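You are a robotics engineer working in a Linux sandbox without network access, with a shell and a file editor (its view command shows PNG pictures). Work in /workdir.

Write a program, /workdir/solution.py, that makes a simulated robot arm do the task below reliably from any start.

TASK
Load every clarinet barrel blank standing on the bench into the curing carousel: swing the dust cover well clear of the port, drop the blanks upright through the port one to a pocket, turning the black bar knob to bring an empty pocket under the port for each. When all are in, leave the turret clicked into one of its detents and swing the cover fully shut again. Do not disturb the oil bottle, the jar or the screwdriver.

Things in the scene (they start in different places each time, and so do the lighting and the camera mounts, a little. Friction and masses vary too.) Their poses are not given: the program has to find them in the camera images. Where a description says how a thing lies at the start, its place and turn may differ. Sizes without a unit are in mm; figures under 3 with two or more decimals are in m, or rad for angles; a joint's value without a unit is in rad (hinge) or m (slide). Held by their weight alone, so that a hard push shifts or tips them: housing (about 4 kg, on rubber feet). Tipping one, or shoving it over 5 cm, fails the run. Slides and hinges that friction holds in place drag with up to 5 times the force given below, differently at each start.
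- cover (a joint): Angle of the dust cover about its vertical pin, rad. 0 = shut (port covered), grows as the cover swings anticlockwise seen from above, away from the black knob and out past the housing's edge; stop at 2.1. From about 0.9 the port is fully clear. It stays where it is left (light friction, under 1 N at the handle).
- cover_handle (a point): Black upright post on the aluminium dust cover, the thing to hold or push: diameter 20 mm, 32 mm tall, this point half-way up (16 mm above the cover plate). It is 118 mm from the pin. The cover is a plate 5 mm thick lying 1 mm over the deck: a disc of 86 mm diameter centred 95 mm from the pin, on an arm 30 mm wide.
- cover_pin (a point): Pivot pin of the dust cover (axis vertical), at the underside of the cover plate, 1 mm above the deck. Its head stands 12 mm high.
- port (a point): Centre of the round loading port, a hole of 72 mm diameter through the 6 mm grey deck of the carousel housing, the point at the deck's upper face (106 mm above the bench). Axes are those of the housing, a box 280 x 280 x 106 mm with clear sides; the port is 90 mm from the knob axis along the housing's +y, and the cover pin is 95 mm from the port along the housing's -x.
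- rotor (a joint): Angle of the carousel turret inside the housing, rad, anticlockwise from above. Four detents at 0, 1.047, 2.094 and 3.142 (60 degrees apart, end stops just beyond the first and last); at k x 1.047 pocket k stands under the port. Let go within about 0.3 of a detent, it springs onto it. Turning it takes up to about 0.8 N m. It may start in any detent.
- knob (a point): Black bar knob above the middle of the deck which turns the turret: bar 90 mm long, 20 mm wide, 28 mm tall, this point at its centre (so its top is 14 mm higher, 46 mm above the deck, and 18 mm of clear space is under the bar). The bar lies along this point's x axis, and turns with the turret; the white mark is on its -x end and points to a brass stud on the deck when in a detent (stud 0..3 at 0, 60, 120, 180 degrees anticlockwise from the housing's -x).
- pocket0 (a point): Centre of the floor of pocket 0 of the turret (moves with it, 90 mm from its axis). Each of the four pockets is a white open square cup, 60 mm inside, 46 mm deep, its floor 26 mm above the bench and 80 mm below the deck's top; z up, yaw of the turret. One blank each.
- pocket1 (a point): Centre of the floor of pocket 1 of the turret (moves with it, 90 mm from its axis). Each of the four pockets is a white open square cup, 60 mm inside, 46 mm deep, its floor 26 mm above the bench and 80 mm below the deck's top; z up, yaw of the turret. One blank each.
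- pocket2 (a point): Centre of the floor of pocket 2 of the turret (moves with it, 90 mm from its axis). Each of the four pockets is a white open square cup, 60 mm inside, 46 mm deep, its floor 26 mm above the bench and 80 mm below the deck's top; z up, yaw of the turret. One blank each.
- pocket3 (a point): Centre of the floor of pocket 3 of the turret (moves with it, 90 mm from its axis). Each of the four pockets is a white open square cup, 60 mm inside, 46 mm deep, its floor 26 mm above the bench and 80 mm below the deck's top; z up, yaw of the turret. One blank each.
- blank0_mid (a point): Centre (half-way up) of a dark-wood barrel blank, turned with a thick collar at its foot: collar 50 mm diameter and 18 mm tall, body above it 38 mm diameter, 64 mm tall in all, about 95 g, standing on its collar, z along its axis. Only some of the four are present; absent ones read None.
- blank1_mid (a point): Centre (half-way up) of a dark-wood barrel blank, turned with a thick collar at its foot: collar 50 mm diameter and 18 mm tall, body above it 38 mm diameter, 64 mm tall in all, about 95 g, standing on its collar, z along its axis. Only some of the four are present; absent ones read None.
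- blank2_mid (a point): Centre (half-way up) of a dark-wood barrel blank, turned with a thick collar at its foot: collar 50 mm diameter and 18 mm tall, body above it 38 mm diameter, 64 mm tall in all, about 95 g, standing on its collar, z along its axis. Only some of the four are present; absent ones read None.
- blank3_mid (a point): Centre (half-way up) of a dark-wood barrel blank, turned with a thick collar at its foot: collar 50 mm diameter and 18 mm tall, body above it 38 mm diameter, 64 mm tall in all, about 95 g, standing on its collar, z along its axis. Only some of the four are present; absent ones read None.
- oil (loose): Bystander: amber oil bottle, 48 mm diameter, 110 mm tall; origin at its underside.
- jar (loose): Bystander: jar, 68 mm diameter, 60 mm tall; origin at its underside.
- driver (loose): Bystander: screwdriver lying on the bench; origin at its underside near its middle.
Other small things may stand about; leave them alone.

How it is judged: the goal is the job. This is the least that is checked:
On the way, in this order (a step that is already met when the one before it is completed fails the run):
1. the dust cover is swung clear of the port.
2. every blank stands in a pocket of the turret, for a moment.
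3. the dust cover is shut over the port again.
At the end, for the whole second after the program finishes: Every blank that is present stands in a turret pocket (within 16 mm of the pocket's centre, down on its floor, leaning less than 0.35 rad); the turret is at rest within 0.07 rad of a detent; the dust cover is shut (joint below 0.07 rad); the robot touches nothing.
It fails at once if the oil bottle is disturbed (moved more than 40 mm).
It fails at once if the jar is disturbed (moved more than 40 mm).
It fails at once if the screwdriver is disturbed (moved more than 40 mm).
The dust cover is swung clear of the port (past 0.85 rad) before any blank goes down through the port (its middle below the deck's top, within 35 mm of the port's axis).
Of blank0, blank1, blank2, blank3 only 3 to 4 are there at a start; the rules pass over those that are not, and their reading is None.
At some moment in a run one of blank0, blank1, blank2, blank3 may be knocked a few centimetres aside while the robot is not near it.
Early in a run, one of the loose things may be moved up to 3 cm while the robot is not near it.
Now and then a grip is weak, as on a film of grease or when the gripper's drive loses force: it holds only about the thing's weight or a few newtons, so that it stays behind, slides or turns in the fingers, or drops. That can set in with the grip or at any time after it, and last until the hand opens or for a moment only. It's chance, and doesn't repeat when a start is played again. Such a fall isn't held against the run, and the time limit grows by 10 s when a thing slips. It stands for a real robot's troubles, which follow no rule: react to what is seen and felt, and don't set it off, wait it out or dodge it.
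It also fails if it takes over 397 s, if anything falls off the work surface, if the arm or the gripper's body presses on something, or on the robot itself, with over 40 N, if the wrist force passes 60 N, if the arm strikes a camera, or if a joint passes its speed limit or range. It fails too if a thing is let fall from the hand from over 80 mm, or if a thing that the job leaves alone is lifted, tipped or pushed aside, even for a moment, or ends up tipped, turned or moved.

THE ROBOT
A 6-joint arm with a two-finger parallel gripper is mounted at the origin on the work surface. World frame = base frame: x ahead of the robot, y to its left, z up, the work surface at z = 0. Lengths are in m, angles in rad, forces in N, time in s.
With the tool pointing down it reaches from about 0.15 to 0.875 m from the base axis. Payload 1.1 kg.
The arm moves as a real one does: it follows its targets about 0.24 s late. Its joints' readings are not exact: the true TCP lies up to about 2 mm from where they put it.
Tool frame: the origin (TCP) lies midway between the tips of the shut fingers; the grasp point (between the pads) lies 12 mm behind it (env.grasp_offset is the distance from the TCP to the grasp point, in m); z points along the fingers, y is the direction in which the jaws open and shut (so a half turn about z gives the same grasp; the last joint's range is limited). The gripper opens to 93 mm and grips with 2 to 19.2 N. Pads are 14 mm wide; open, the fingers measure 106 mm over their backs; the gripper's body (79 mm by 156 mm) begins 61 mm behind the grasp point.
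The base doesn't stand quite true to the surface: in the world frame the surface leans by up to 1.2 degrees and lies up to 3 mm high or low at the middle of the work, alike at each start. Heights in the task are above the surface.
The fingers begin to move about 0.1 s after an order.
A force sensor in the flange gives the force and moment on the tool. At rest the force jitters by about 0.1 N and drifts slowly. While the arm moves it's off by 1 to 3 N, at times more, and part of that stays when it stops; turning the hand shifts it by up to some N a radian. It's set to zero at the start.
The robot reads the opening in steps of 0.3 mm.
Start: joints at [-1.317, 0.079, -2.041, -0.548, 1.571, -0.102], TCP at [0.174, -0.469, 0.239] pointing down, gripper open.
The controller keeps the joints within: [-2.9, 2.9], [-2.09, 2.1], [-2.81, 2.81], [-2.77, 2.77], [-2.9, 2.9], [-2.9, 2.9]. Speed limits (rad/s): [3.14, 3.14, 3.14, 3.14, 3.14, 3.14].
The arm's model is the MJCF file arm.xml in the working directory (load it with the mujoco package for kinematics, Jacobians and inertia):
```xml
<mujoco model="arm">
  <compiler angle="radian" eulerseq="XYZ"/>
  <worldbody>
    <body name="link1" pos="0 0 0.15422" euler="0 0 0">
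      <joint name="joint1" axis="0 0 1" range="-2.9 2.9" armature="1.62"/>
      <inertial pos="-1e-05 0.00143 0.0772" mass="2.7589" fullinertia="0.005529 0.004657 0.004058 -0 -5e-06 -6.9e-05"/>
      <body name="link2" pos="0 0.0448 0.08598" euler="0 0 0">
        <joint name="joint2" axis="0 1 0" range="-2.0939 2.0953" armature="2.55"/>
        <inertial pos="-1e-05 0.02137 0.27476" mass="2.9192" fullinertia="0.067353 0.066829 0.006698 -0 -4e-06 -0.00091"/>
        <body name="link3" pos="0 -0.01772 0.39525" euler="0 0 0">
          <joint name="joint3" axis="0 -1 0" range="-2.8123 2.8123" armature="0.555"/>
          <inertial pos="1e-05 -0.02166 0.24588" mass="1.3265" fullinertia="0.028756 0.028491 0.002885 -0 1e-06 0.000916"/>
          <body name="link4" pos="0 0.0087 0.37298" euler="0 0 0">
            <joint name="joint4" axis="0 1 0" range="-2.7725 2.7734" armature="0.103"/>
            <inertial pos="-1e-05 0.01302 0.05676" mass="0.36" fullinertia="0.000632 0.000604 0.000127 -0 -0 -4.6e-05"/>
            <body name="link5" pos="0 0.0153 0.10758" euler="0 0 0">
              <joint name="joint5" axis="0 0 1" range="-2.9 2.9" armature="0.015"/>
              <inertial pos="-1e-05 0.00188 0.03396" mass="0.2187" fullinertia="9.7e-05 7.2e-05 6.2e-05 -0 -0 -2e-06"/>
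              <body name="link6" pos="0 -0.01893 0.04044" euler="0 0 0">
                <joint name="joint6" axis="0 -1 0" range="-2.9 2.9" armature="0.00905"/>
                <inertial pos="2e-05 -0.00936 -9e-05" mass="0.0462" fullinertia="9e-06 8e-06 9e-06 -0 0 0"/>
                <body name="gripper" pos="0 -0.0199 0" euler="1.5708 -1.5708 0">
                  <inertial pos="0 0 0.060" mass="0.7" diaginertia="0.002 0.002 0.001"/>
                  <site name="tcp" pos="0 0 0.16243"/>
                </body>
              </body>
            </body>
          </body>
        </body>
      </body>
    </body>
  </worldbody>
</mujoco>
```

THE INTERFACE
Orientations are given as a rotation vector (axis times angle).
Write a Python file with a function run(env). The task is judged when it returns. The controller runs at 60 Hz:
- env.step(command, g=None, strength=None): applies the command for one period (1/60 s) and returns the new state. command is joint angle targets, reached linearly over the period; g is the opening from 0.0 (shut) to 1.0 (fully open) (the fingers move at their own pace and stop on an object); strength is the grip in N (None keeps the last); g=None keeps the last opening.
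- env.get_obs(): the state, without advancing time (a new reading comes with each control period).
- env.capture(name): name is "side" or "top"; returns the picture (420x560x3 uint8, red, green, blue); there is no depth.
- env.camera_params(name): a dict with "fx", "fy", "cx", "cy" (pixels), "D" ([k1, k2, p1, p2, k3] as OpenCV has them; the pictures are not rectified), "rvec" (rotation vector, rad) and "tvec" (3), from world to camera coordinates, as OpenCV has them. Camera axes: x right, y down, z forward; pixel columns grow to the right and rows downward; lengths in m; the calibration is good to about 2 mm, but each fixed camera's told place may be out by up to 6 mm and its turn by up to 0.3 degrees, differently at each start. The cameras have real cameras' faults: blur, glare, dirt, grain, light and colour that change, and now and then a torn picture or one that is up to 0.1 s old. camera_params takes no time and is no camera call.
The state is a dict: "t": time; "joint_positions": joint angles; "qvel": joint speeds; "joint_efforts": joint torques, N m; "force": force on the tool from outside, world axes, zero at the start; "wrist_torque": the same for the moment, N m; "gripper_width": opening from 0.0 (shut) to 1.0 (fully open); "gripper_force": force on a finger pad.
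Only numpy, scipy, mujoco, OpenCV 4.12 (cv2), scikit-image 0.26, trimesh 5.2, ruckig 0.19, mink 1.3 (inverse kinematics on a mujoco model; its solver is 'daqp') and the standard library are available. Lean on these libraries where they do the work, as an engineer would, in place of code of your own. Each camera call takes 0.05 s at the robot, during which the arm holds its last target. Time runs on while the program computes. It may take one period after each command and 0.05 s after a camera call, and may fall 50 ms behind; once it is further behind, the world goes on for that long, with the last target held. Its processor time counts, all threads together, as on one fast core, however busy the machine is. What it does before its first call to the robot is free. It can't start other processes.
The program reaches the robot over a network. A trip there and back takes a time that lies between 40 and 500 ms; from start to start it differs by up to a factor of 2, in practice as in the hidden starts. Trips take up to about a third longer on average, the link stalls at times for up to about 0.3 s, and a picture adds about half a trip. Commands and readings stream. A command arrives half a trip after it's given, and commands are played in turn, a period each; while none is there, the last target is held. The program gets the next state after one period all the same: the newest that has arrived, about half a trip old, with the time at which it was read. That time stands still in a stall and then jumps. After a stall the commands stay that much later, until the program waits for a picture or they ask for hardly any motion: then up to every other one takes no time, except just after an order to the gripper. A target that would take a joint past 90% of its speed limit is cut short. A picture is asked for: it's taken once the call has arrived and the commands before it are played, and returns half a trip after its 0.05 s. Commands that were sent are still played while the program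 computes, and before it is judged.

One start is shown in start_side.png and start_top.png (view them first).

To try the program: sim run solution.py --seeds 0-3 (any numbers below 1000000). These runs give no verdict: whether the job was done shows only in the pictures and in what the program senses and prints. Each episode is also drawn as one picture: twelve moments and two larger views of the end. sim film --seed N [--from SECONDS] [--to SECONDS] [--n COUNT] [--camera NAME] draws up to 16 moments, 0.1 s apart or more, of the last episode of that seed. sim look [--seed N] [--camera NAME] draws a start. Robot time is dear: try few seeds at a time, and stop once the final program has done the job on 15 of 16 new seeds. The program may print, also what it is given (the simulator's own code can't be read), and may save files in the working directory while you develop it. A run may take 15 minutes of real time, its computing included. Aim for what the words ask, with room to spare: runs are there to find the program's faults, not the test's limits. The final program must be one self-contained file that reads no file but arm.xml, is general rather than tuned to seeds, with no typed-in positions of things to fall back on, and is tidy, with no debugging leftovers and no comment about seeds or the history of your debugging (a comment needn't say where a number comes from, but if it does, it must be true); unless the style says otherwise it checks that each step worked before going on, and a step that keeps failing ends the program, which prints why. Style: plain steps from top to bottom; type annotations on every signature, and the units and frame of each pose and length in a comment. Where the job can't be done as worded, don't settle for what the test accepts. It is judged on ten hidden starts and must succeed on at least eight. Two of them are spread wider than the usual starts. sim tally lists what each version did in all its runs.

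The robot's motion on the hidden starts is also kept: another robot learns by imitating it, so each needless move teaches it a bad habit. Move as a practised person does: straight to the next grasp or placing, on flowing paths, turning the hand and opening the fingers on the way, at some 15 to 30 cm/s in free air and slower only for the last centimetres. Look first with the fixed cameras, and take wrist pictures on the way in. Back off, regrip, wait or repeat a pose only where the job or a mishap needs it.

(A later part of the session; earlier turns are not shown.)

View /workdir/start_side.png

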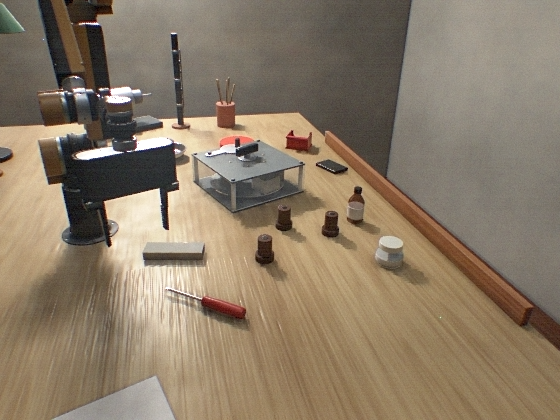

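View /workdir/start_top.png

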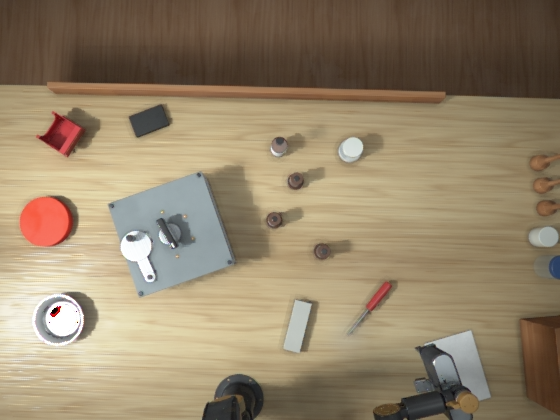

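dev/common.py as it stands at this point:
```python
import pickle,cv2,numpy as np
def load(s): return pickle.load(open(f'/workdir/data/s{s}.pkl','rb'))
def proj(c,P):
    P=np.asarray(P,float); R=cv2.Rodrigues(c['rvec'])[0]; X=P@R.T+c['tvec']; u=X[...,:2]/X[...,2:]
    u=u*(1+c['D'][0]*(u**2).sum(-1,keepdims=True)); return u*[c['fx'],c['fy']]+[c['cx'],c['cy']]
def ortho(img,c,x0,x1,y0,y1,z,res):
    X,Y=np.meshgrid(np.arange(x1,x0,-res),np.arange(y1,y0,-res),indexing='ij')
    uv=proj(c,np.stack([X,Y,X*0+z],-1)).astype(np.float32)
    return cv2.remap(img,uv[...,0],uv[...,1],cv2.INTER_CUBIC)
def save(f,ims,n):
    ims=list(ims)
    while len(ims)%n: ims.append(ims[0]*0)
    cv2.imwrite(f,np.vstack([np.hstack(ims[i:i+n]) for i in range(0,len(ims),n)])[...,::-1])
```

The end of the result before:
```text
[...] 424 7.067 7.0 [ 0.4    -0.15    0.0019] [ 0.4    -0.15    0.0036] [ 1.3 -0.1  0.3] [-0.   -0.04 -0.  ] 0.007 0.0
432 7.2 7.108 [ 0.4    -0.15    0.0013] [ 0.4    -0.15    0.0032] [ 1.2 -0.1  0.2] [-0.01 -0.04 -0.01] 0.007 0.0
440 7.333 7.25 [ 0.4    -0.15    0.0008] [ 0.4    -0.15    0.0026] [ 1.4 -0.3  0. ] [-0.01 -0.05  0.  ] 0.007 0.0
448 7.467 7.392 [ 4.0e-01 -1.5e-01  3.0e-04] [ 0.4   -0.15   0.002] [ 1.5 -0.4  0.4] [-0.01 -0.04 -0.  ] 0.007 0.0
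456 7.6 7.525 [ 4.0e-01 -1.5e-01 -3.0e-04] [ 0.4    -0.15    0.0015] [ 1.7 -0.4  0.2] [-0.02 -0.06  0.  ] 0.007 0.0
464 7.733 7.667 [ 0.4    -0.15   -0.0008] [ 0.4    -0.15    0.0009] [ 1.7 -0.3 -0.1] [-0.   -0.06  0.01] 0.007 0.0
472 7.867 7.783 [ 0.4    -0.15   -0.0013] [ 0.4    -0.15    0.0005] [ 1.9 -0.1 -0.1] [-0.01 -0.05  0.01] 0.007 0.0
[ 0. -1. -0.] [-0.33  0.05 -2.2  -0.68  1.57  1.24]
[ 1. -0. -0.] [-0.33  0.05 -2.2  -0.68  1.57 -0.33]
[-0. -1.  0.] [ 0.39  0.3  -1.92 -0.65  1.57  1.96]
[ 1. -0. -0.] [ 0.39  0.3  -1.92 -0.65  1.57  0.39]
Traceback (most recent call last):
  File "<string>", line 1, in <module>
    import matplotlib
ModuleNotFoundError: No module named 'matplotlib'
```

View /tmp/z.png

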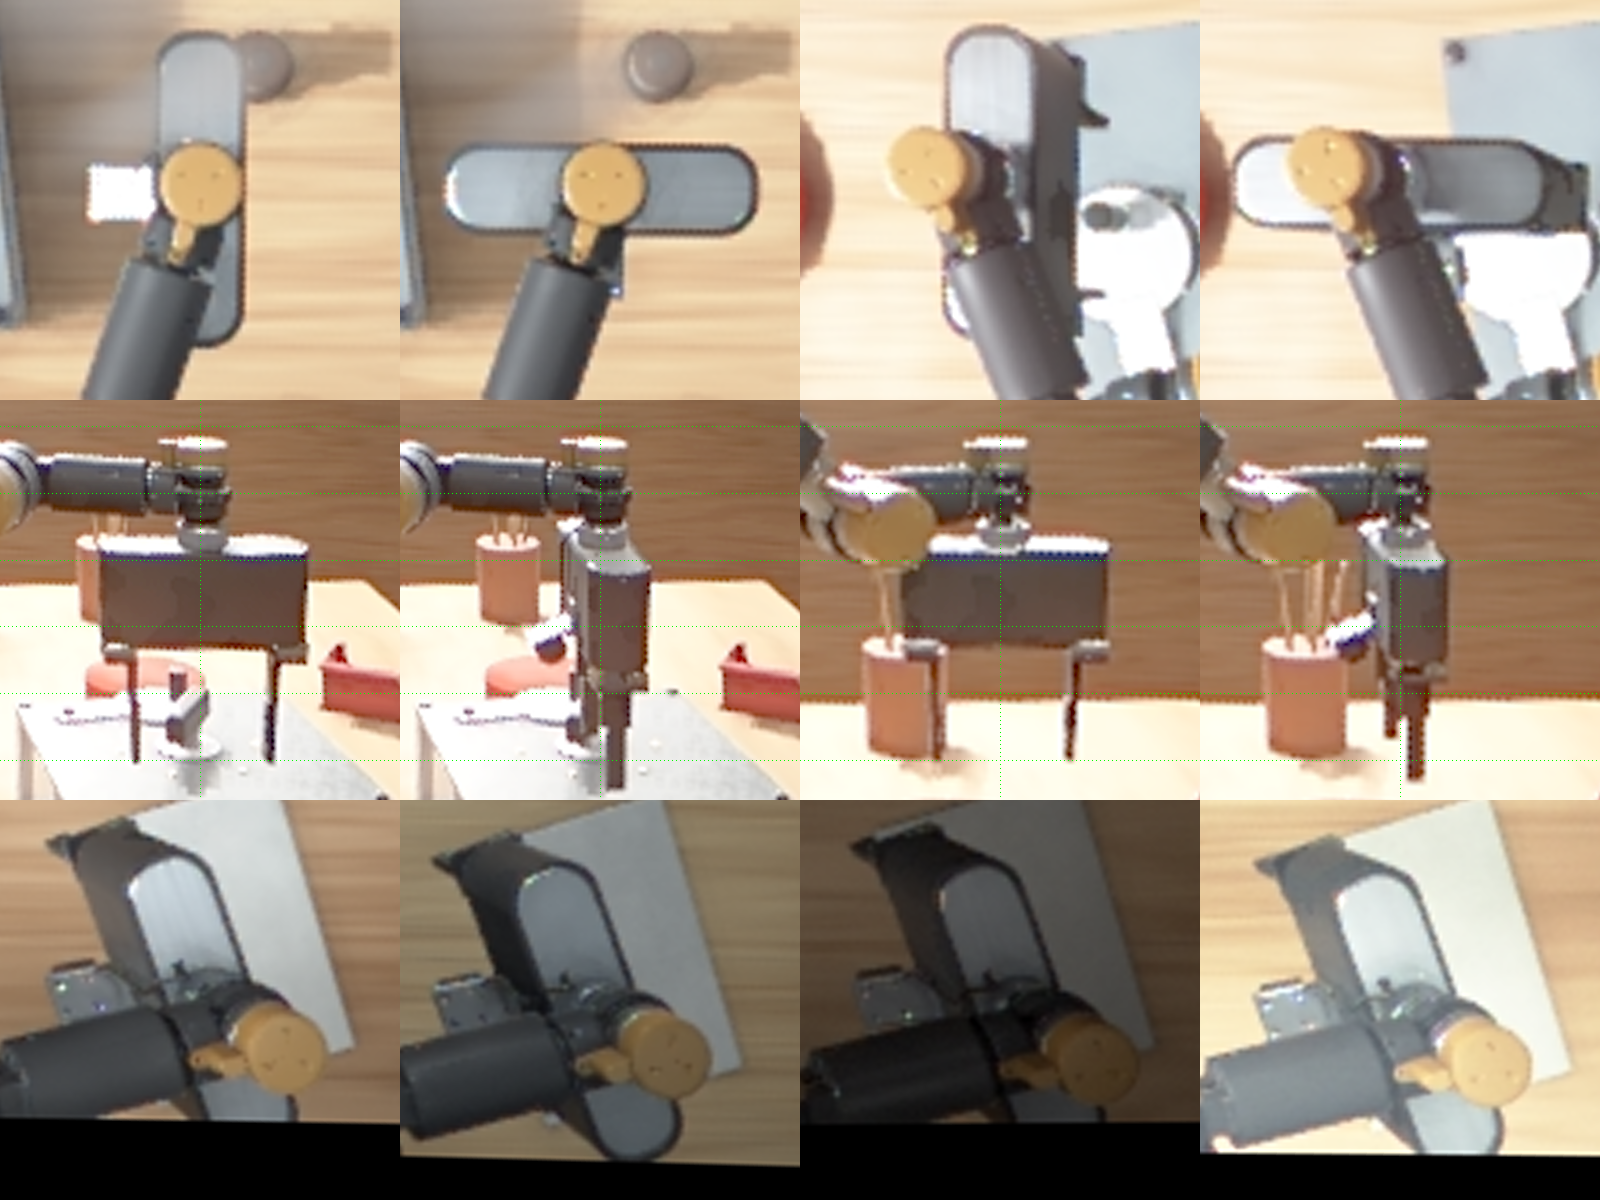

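```bash
cd /workdir/dev; python - <<'E'
from common import *
out=[]
for s in range(32):
  d=load(s)
  for c in('top','side'):
    a,b=[cv2.GaussianBlur(x.astype(np.float32).mean(2),(0,0),1.2) for x in d['img'][c][:2]]
    r=np.abs(a/a.mean()-b/b.mean()).mean(1)
    out.append((r.max(),s,c,np.median(r),a.mean(),b.mean(),cv2.phaseCorrelate(a,b)[0]))
out.sort(reverse=True)
for o in out[:12]: print(o)
print(np.round([o[-1] for o in out],2).std(0))
save('/tmp/z.png',[im for o in out[:3] for im in load(o[1])['img'][o[2]][:2]],2)
E
```

View /tmp/z.png

```text
(np.float32(0.39790416), 11, 'side', np.float32(0.23171222), np.float32(136.18361), np.float32(169.16087), (0.006755845457576015, 0.01333157868813828))
(np.float32(0.3376247), 20, 'top', np.float32(0.17006831), np.float32(147.7635), np.float32(141.49405), (5.634394130993314e-05, 0.012790744348706085))
(np.float32(0.27276552), 25, 'side', np.float32(0.12225339), np.float32(118.455734), np.float32(119.378555), (0.003037079526677644, 0.003190550148588045))
(np.float32(0.24032356), 12, 'side', np.float32(0.14860833), np.float32(133.82503), np.float32(142.08636), (-0.0061674325201011015, 0.0010697590157349168))
(np.float32(0.23171829), 11, 'top', np.float32(0.09522371), np.float32(210.81085), np.float32(216.4221), (0.010472065679266507, 0.019610735389591127))
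(np.float32(0.18077236), 6, 'side', np.float32(0.1128304), np.float32(92.142746), np.float32(109.2867), (0.005718295646943261, 0.013166453016935975))
(np.float32(0.16824466), 29, 'side', np.float32(0.101474516), np.float32(140.6525), np.float32(145.19972), (0.004998442054727548, 0.00806580214387509))
(np.float32(0.16407251), 10, 'side', np.float32(0.101124436), np.float32(116.47013), np.float32(112.15891), (-0.0024456538993717913, -0.0010887162743813406))
(np.float32(0.1631938), 8, 'top', np.float32(0.06800973), np.float32(66.930756), np.float32(66.472916), (0.0030165838360289854, 0.005452783846408238))
(np.float32(0.16220927), 22, 'top', np.float32(0.07297154), np.float32(132.91443), np.float32(133.91228), (-0.01325679537455926, 0.0004489887063243714))
(np.float32(0.15707555), 17, 'side', np.float32(0.04108134), np.float32(104.0819), np.float32(80.75794), (0.008510658498380508, -0.003394858409592416))
(np.float32(0.113673404), 14, 'top', np.float32(0.059824005), np.float32(132.24773), np.float32(134.13907), (0.00014926233183132354, -0.003165860956329425))
[0.00649331 0.0068394 ]
```

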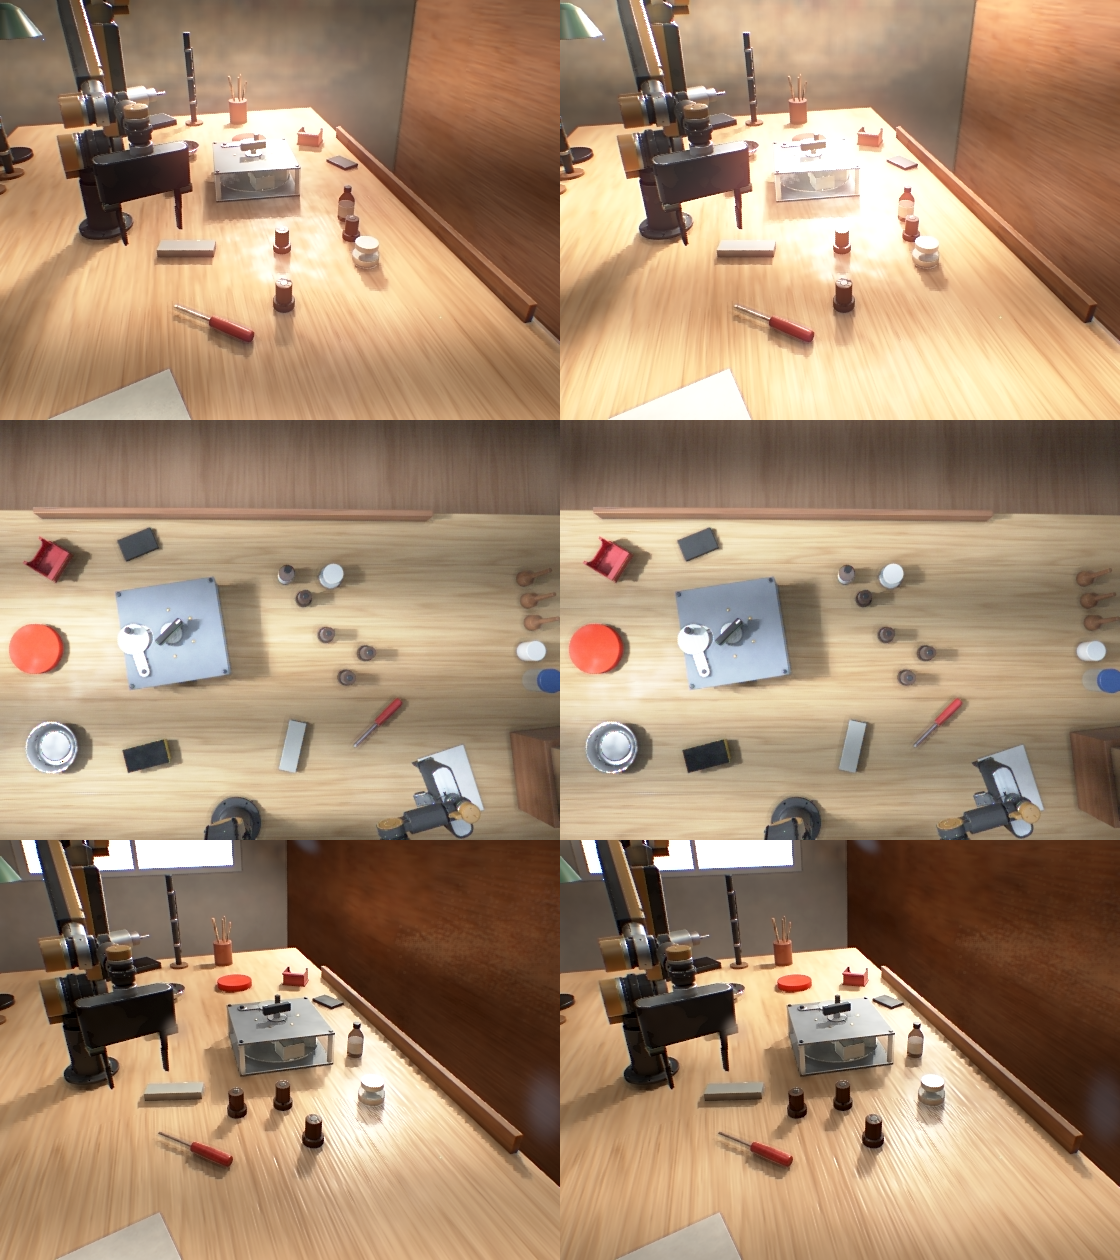

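```bash
cd /workdir/dev; cat > v0.py <<'E'
from common import *
from scipy.spatial.transform import Rotation
from skimage.feature import peak_local_max
import itertools,time
TILT=Rotation.from_rotvec([0.0007,-0.018,0]).as_matrix(); ORG=np.array([0,0,-0.0118])
class View:
    def __init__(s,img,c):
        R=cv2.Rodrigues(c['rvec'])[0]; s.R=R@TILT; s.t=R@ORG+c['tvec']; s.eye=-s.R.T@s.t
        s.f=np.array([c['fx'],c['fy']]); s.c=np.array([c['cx'],c['cy']]); s.k=c['D'][0]; s.img=img
        s.rgb=cv2.GaussianBlur(np.log(img.astype(np.float32)+12),(0,0),.6); s.grey=s.rgb.mean(2)
    def project(s,P):
        X=P@s.R.T+s.t; u=X[...,:2]/X[...,2:]; return u*(1+s.k*(u*u).sum(-1,keepdims=True))*s.f+s.c
    def back(s,uv,z):
        u=(uv-s.c)/s.f; u=u/(1+s.k*(u*u).sum(-1,keepdims=True)); d=np.c_[u,np.ones(len(u))]@s.R
        return s.eye+d*((z-s.eye[2])/d[:,2:])
    def at(s,P,im=None):
        uv=s.project(P).astype(np.float32); return cv2.remap(s.grey if im is None else im,uv,None,cv2.INTER_CUBIC,borderMode=cv2.BORDER_REPLICATE)
def place(P,poses):
    c,s=np.cos(poses[:,2:3]),np.sin(poses[:,2:3])
    return np.stack([poses[:,:1]+c*P[:,0]-s*P[:,1],poses[:,1:2]+s*P[:,0]+c*P[:,1],np.broadcast_to(P[:,2],(len(poses),len(P)))],-1)
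def ring(x,y,z,r,n=8):
    a=np.arange(n)*2*np.pi/n; return np.c_[x+r*np.cos(a),y+r*np.sin(a),np.full(n,z)]
def sq(d,k=.2): return d/np.sqrt(d*d+k*k)
dots=[(x,y,.108) for x in(-.13,.13) for y in(-.13,.13)]+[(-.095,.09,.119)]
DI=np.vstack([ring(*d,.002) for d in dots]); DO=np.vstack([ring(*d,.008) for d in dots])
def sqr(h):
    t=np.linspace(-.11,.11,12); e=np.c_[t,t*0+h,t*0+.106]; return place(e,np.c_[np.zeros((4,2)),np.arange(4)*np.pi/2]).reshape(-1,3)
EI,EO=sqr(.137),sqr(.143)
def hs(v,poses):
    a=sq(v.at(place(DO,poses))-v.at(place(DI,poses))).mean(1)
    b=sq(np.linalg.norm(v.at(place(EO,poses),v.rgb)-v.at(place(EI,poses),v.rgb),axis=-1)).mean(1)
    return a+b
def climb(f,p,step,n=5):
    g=np.array(list(itertools.product((0,-1,1),repeat=len(p))),float); step=np.array(step,float)
    for i in range(40):
        s=f(p+g*step); k=s.argmax(); p=p+g[k]*step
        if k==0:
            step/=2; n-=1
            if n==0: break
    return p,s[k]
def housing(v):
    dog=cv2.GaussianBlur(v.grey,(0,0),2.6)-cv2.GaussianBlur(v.grey,(0,0),1.2)
    mx=cv2.dilate(dog,np.ones((5,5))); r,c=np.nonzero((dog==mx)&(dog>.008)); P=v.back(np.c_[c,r].astype(float),.108)[:,:2]
    k=(np.hypot(*P.T)<1.0)&(P[:,0]>.1); P=P[k][np.argsort(-dog[r,c][k])[:250]]
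    d=P[:,None]-P[None]; i,j=np.nonzero(np.abs(np.linalg.norm(d,axis=-1)-.26)<.005)
    e=d[i,j]/.26; H=np.c_[(P[i]+P[j])/2+.13*np.c_[-e[:,1],e[:,0]],np.arctan2(e[:,1],e[:,0])]
    s=hs(v,H); H=H[np.argsort(-s)[:6]]; H=np.vstack([H+[0,0,k*np.pi/2] for k in range(4)]); s=hs(v,H)
    return climb(lambda p:hs(v,p),H[s.argmax()],[.002,.002,.01]),len(i)
if __name__=='__main__':
    acc=[];acs=[];Hs={}
    for s in range(32):
        d=load(s); v=View(d['img']['top'][0],d['cam']['top']); t=time.time(); (p,sc),n=housing(v); t=time.time()-t
        p[2]=(p[2]+np.pi)%(2*np.pi)-np.pi
        p2=housing(View(d['img']['top'][1],d['cam']['top']))[0][0]
        print(s,p.round(4),round(sc,2),n,round(t,3),((p2-p)[:2]*1000).round(1)); Hs[s]=p
        X,Y=np.meshgrid(.16-np.arange(800)*.0004,.16-np.arange(800)*.0004,indexing='ij')
        acc.append(v.at(place(np.c_[X.ravel(),Y.ravel(),X.ravel()*0+.107],p[None]).reshape(800,800,3),v.img))
    pickle.dump(Hs,open('/tmp/H.pkl','wb'))
    m=np.mean(acc,0).astype(np.uint8); m[::25,::25]=(255,0,0)
    save('/tmp/z.png',[m],1); save('/tmp/z2.png',[a[250:550,250:550] for a in acc],6)
E
python v0.py
```

View /tmp/z.png

View /tmp/z2.png

```text
0 [0.5009 0.1698 0.119 ] 1.52 556 0.013 [0. 0.]
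1 [0.6154 0.1981 0.6074] 1.61 550 0.013 [0. 0.]
2 [ 0.5638  0.0893 -0.1499] 1.73 518 0.012 [-0.3 -0.1]
3 [0.4723 0.1303 0.0053] 1.66 520 0.013 [0. 0.]
4 [0.5964 0.1037 0.1158] 1.7 578 0.011 [0. 0.]
5 [0.5122 0.1722 0.0963] 1.72 614 0.013 [0. 0.]
6 [ 0.5747  0.0723 -0.0669] 1.77 558 0.013 [0.  0.1]
7 [ 0.578   0.0675 -0.3387] 1.71 580 0.013 [-0.  0.]
8 [ 0.5126  0.1673 -0.0743] 1.78 550 0.012 [0. 0.]
9 [0.5284 0.1879 0.4431] 1.38 550 0.012 [ 0.4 -0. ]
10 [ 0.5462  0.0448 -0.2894] 1.68 520 0.012 [ 0.1 -0.1]
11 [ 0.47    0.2214 -0.0576] 1.11 576 0.012 [0.3 0.3]
12 [ 0.5691  0.126  -0.065 ] 1.6 550 0.013 [0.1 0. ]
13 [ 0.5396  0.2019 -0.2667] 1.44 520 0.013 [-0.3 -0.3]
14 [0.6762 0.0318 0.464 ] 1.7 586 0.013 [-0.1 -0.3]
15 [0.5626 0.1829 0.0782] 1.54 542 0.012 [ 0.1 -0. ]
16 [ 0.543   0.1354 -0.2919] 1.55 522 0.012 [ 0.  -0.1]
17 [0.5922 0.1574 0.1117] 1.69 570 0.014 [-0.3 -0.1]
18 [0.5865 0.1811 0.0336] 1.31 500 0.012 [0. 0.]
19 [ 0.5682  0.1397 -0.2428] 1.55 614 0.013 [0. 0.]
20 [0.559  0.1701 0.1598] 1.61 612 0.013 [-0.  0.]
21 [0.5522 0.1794 0.1941] 1.56 596 0.013 [0. 0.]
22 [0.5092 0.1263 0.3493] 1.55 584 0.012 [0. 0.]
23 [ 0.589   0.0693 -0.3813] 1.62 628 0.013 [0. 0.]
24 [0.5067 0.047  0.0441] 1.76 560 0.013 [0. 0.]
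25 [ 0.5497  0.0022 -0.035 ] 1.72 512 0.012 [0.1 0. ]
26 [0.5202 0.0894 0.4134] 1.66 644 0.014 [0. 0.]
27 [0.4962 0.1144 0.1707] 1.65 572 0.013 [0. 0.]
28 [ 0.5875  0.0899 -0.5906] 1.78 636 0.014 [0.  0.1]
29 [ 0.5509  0.0123 -0.6429] 1.65 610 0.013 [0. 0.]
30 [ 0.5476  0.0193 -0.1293] 1.73 522 0.012 [-0.  0.]
31 [ 0.6111  0.1063 -0.0231] 1.68 578 0.013 [0. 0.]
```

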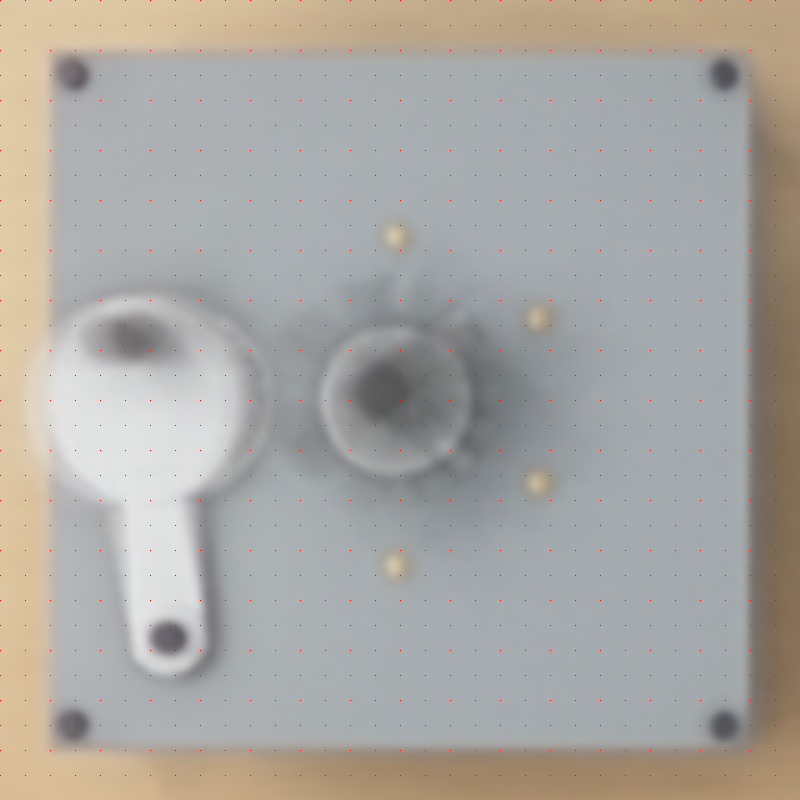

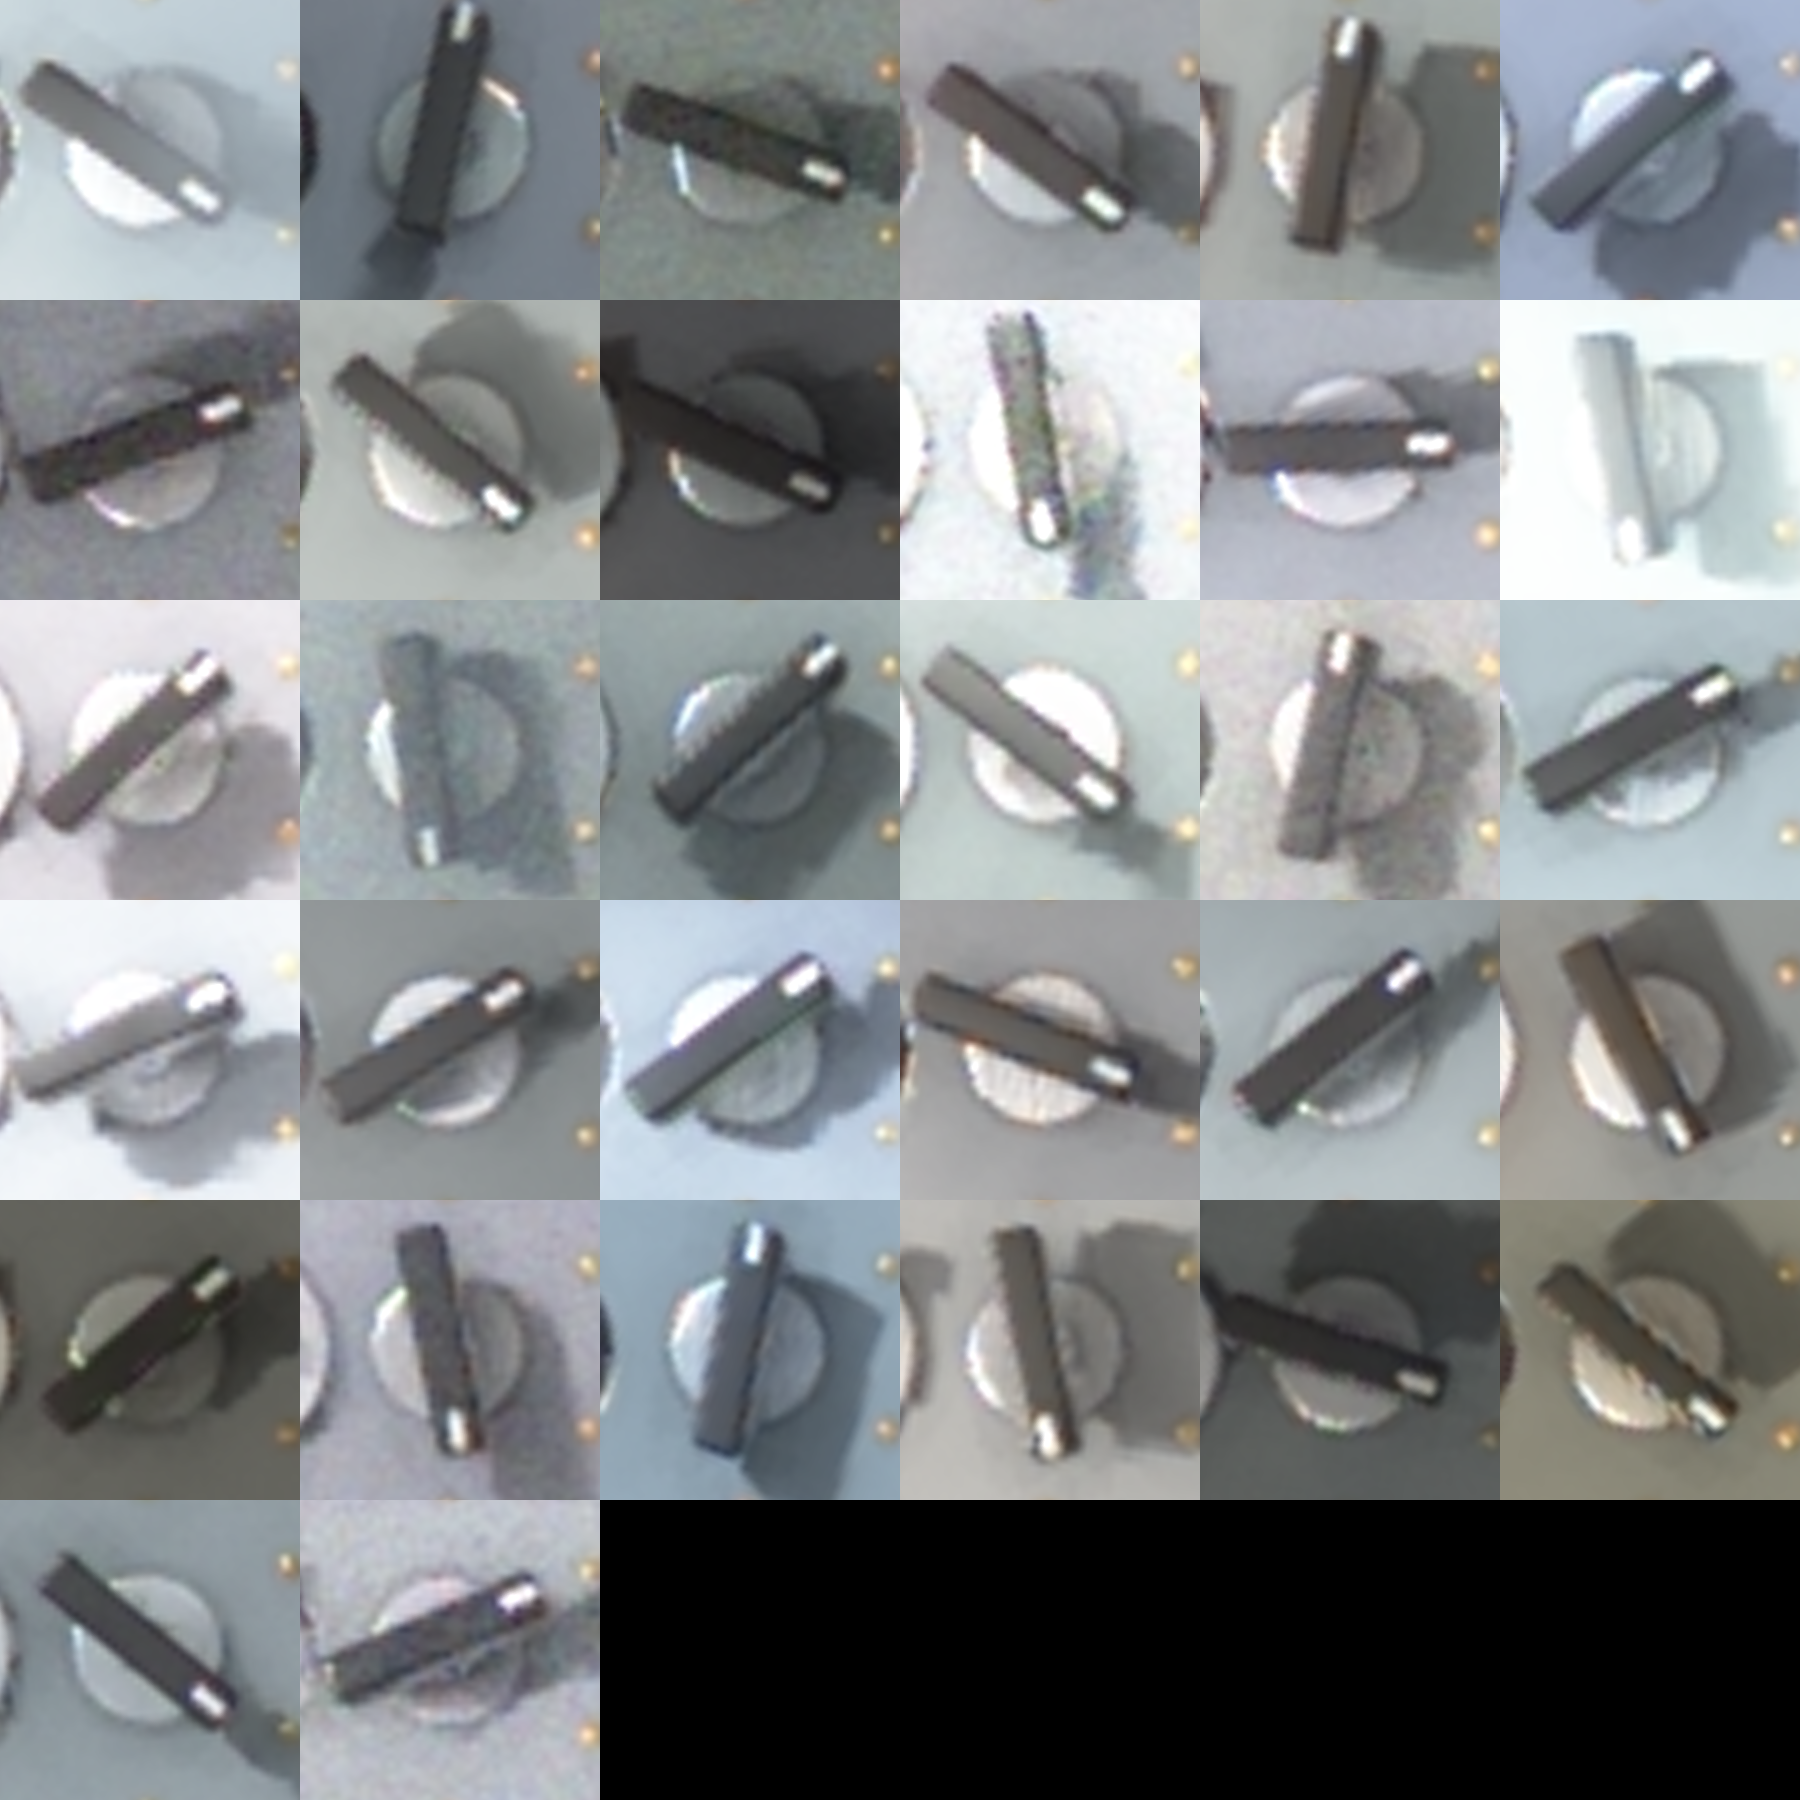

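```bash
cd /workdir/dev; cat > v1.py <<'E'
from v0 import *
Hs=pickle.load(open('/tmp/H.pkl','rb'))
def line(xs,y,z): return np.c_[xs,np.full(len(xs),y),np.full(len(xs),z)]
xs=np.array([-.04,-.035,-.03,-.025,-.02,.02,.025,.03,.035,.04])
BI=np.vstack([line(xs,y,.150) for y in(-.007,.007)]); BO=np.vstack([line(xs,y,.150) for y in(-.014,.014)])
xm=np.array([-.039,-.035,-.031,-.027]); MI=line(xm,0,.152); MO=line(-xm,0,.152)
def knob(v,p):
    a=np.arange(-.5,3.7,.01); P=p+np.c_[a*0,a*0,a]
    s1=sq(v.at(place(BO,P))-v.at(place(BI,P))).mean(1); s2=sq(v.at(place(MI,P))-v.at(place(MO,P)),.5).mean(1)
    k=(s1+s2).argmax(); return a[k].round(2),s1[k].round(2),s2[k].round(2)
for s in range(32):
    d=load(s); print(s,[np.round(knob(View(im,d['cam']['top']),Hs[s]),2).tolist() for im in d['img']['top']])
E
python v1.py
```

```text
0 [[0.95, 0.78, 0.75], [0.95, 0.78, 0.75], [0.95, 0.78, 0.76]]
1 [[2.9, 0.88, 0.58], [2.9, 0.88, 0.58], [2.9, 0.88, 0.57]]
2 [[1.22, 0.88, 0.74], [1.22, 0.87, 0.72], [1.22, 0.9, 0.72]]
3 [[0.92, 0.85, 0.76], [0.92, 0.86, 0.75]]
4 [[2.98, 0.89, 0.76], [2.98, 0.89, 0.74]]
5 [[2.32, 0.78, 0.71], [2.32, 0.78, 0.71]]
6 [[1.93, 0.91, 0.82], [1.92, 0.91, 0.84]]
7 [[0.85, 0.85, 0.78], [0.85, 0.85, 0.78]]
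8 [[1.14, 0.81, 0.74], [1.14, 0.81, 0.75]]
9 [[0.13, 0.85, 0.59], [0.15, 0.82, 0.64]]
10 [[1.6, 0.89, 0.77], [1.6, 0.89, 0.77]]
11 [[0.15, 0.56, 0.44], [0.15, 0.64, 0.36]]
12 [[2.33, 0.85, 0.77], [2.33, 0.85, 0.78]]
13 [[0.1, 0.58, 0.5], [0.1, 0.56, 0.48]]
14 [[2.34, 0.81, 0.7], [2.34, 0.82, 0.66]]
15 [[0.9, 0.87, 0.63], [0.9, 0.87, 0.65]]
16 [[2.95, 0.77, 0.62], [2.96, 0.76, 0.65]]
17 [[2.08, 0.89, 0.69], [2.08, 0.89, 0.69]]
18 [[2.02, 0.74, 0.65], [2.02, 0.74, 0.65]]
19 [[2.14, 0.82, 0.65], [2.14, 0.82, 0.66]]
20 [[2.22, 0.8, 0.69], [2.23, 0.81, 0.69]]
21 [[1.18, 0.9, 0.74], [1.18, 0.9, 0.74]]
22 [[2.27, 0.88, 0.75], [2.27, 0.88, 0.73]]
23 [[0.47, 0.8, 0.69], [0.47, 0.8, 0.69]]
24 [[2.28, 0.8, 0.76], [2.28, 0.8, 0.76]]
25 [[0.18, 0.89, 0.72], [0.18, 0.9, 0.74]]
26 [[2.96, 0.77, 0.68], [2.96, 0.77, 0.69]]
27 [[0.16, 0.83, 0.75], [0.16, 0.83, 0.77]]
28 [[1.21, 0.83, 0.75], [1.21, 0.83, 0.76]]
29 [[0.84, 0.71, 0.77], [0.84, 0.7, 0.77]]
30 [[0.87, 0.93, 0.77], [0.87, 0.93, 0.76]]
31 [[1.98, 0.87, 0.71], [1.98, 0.84, 0.73]]
```

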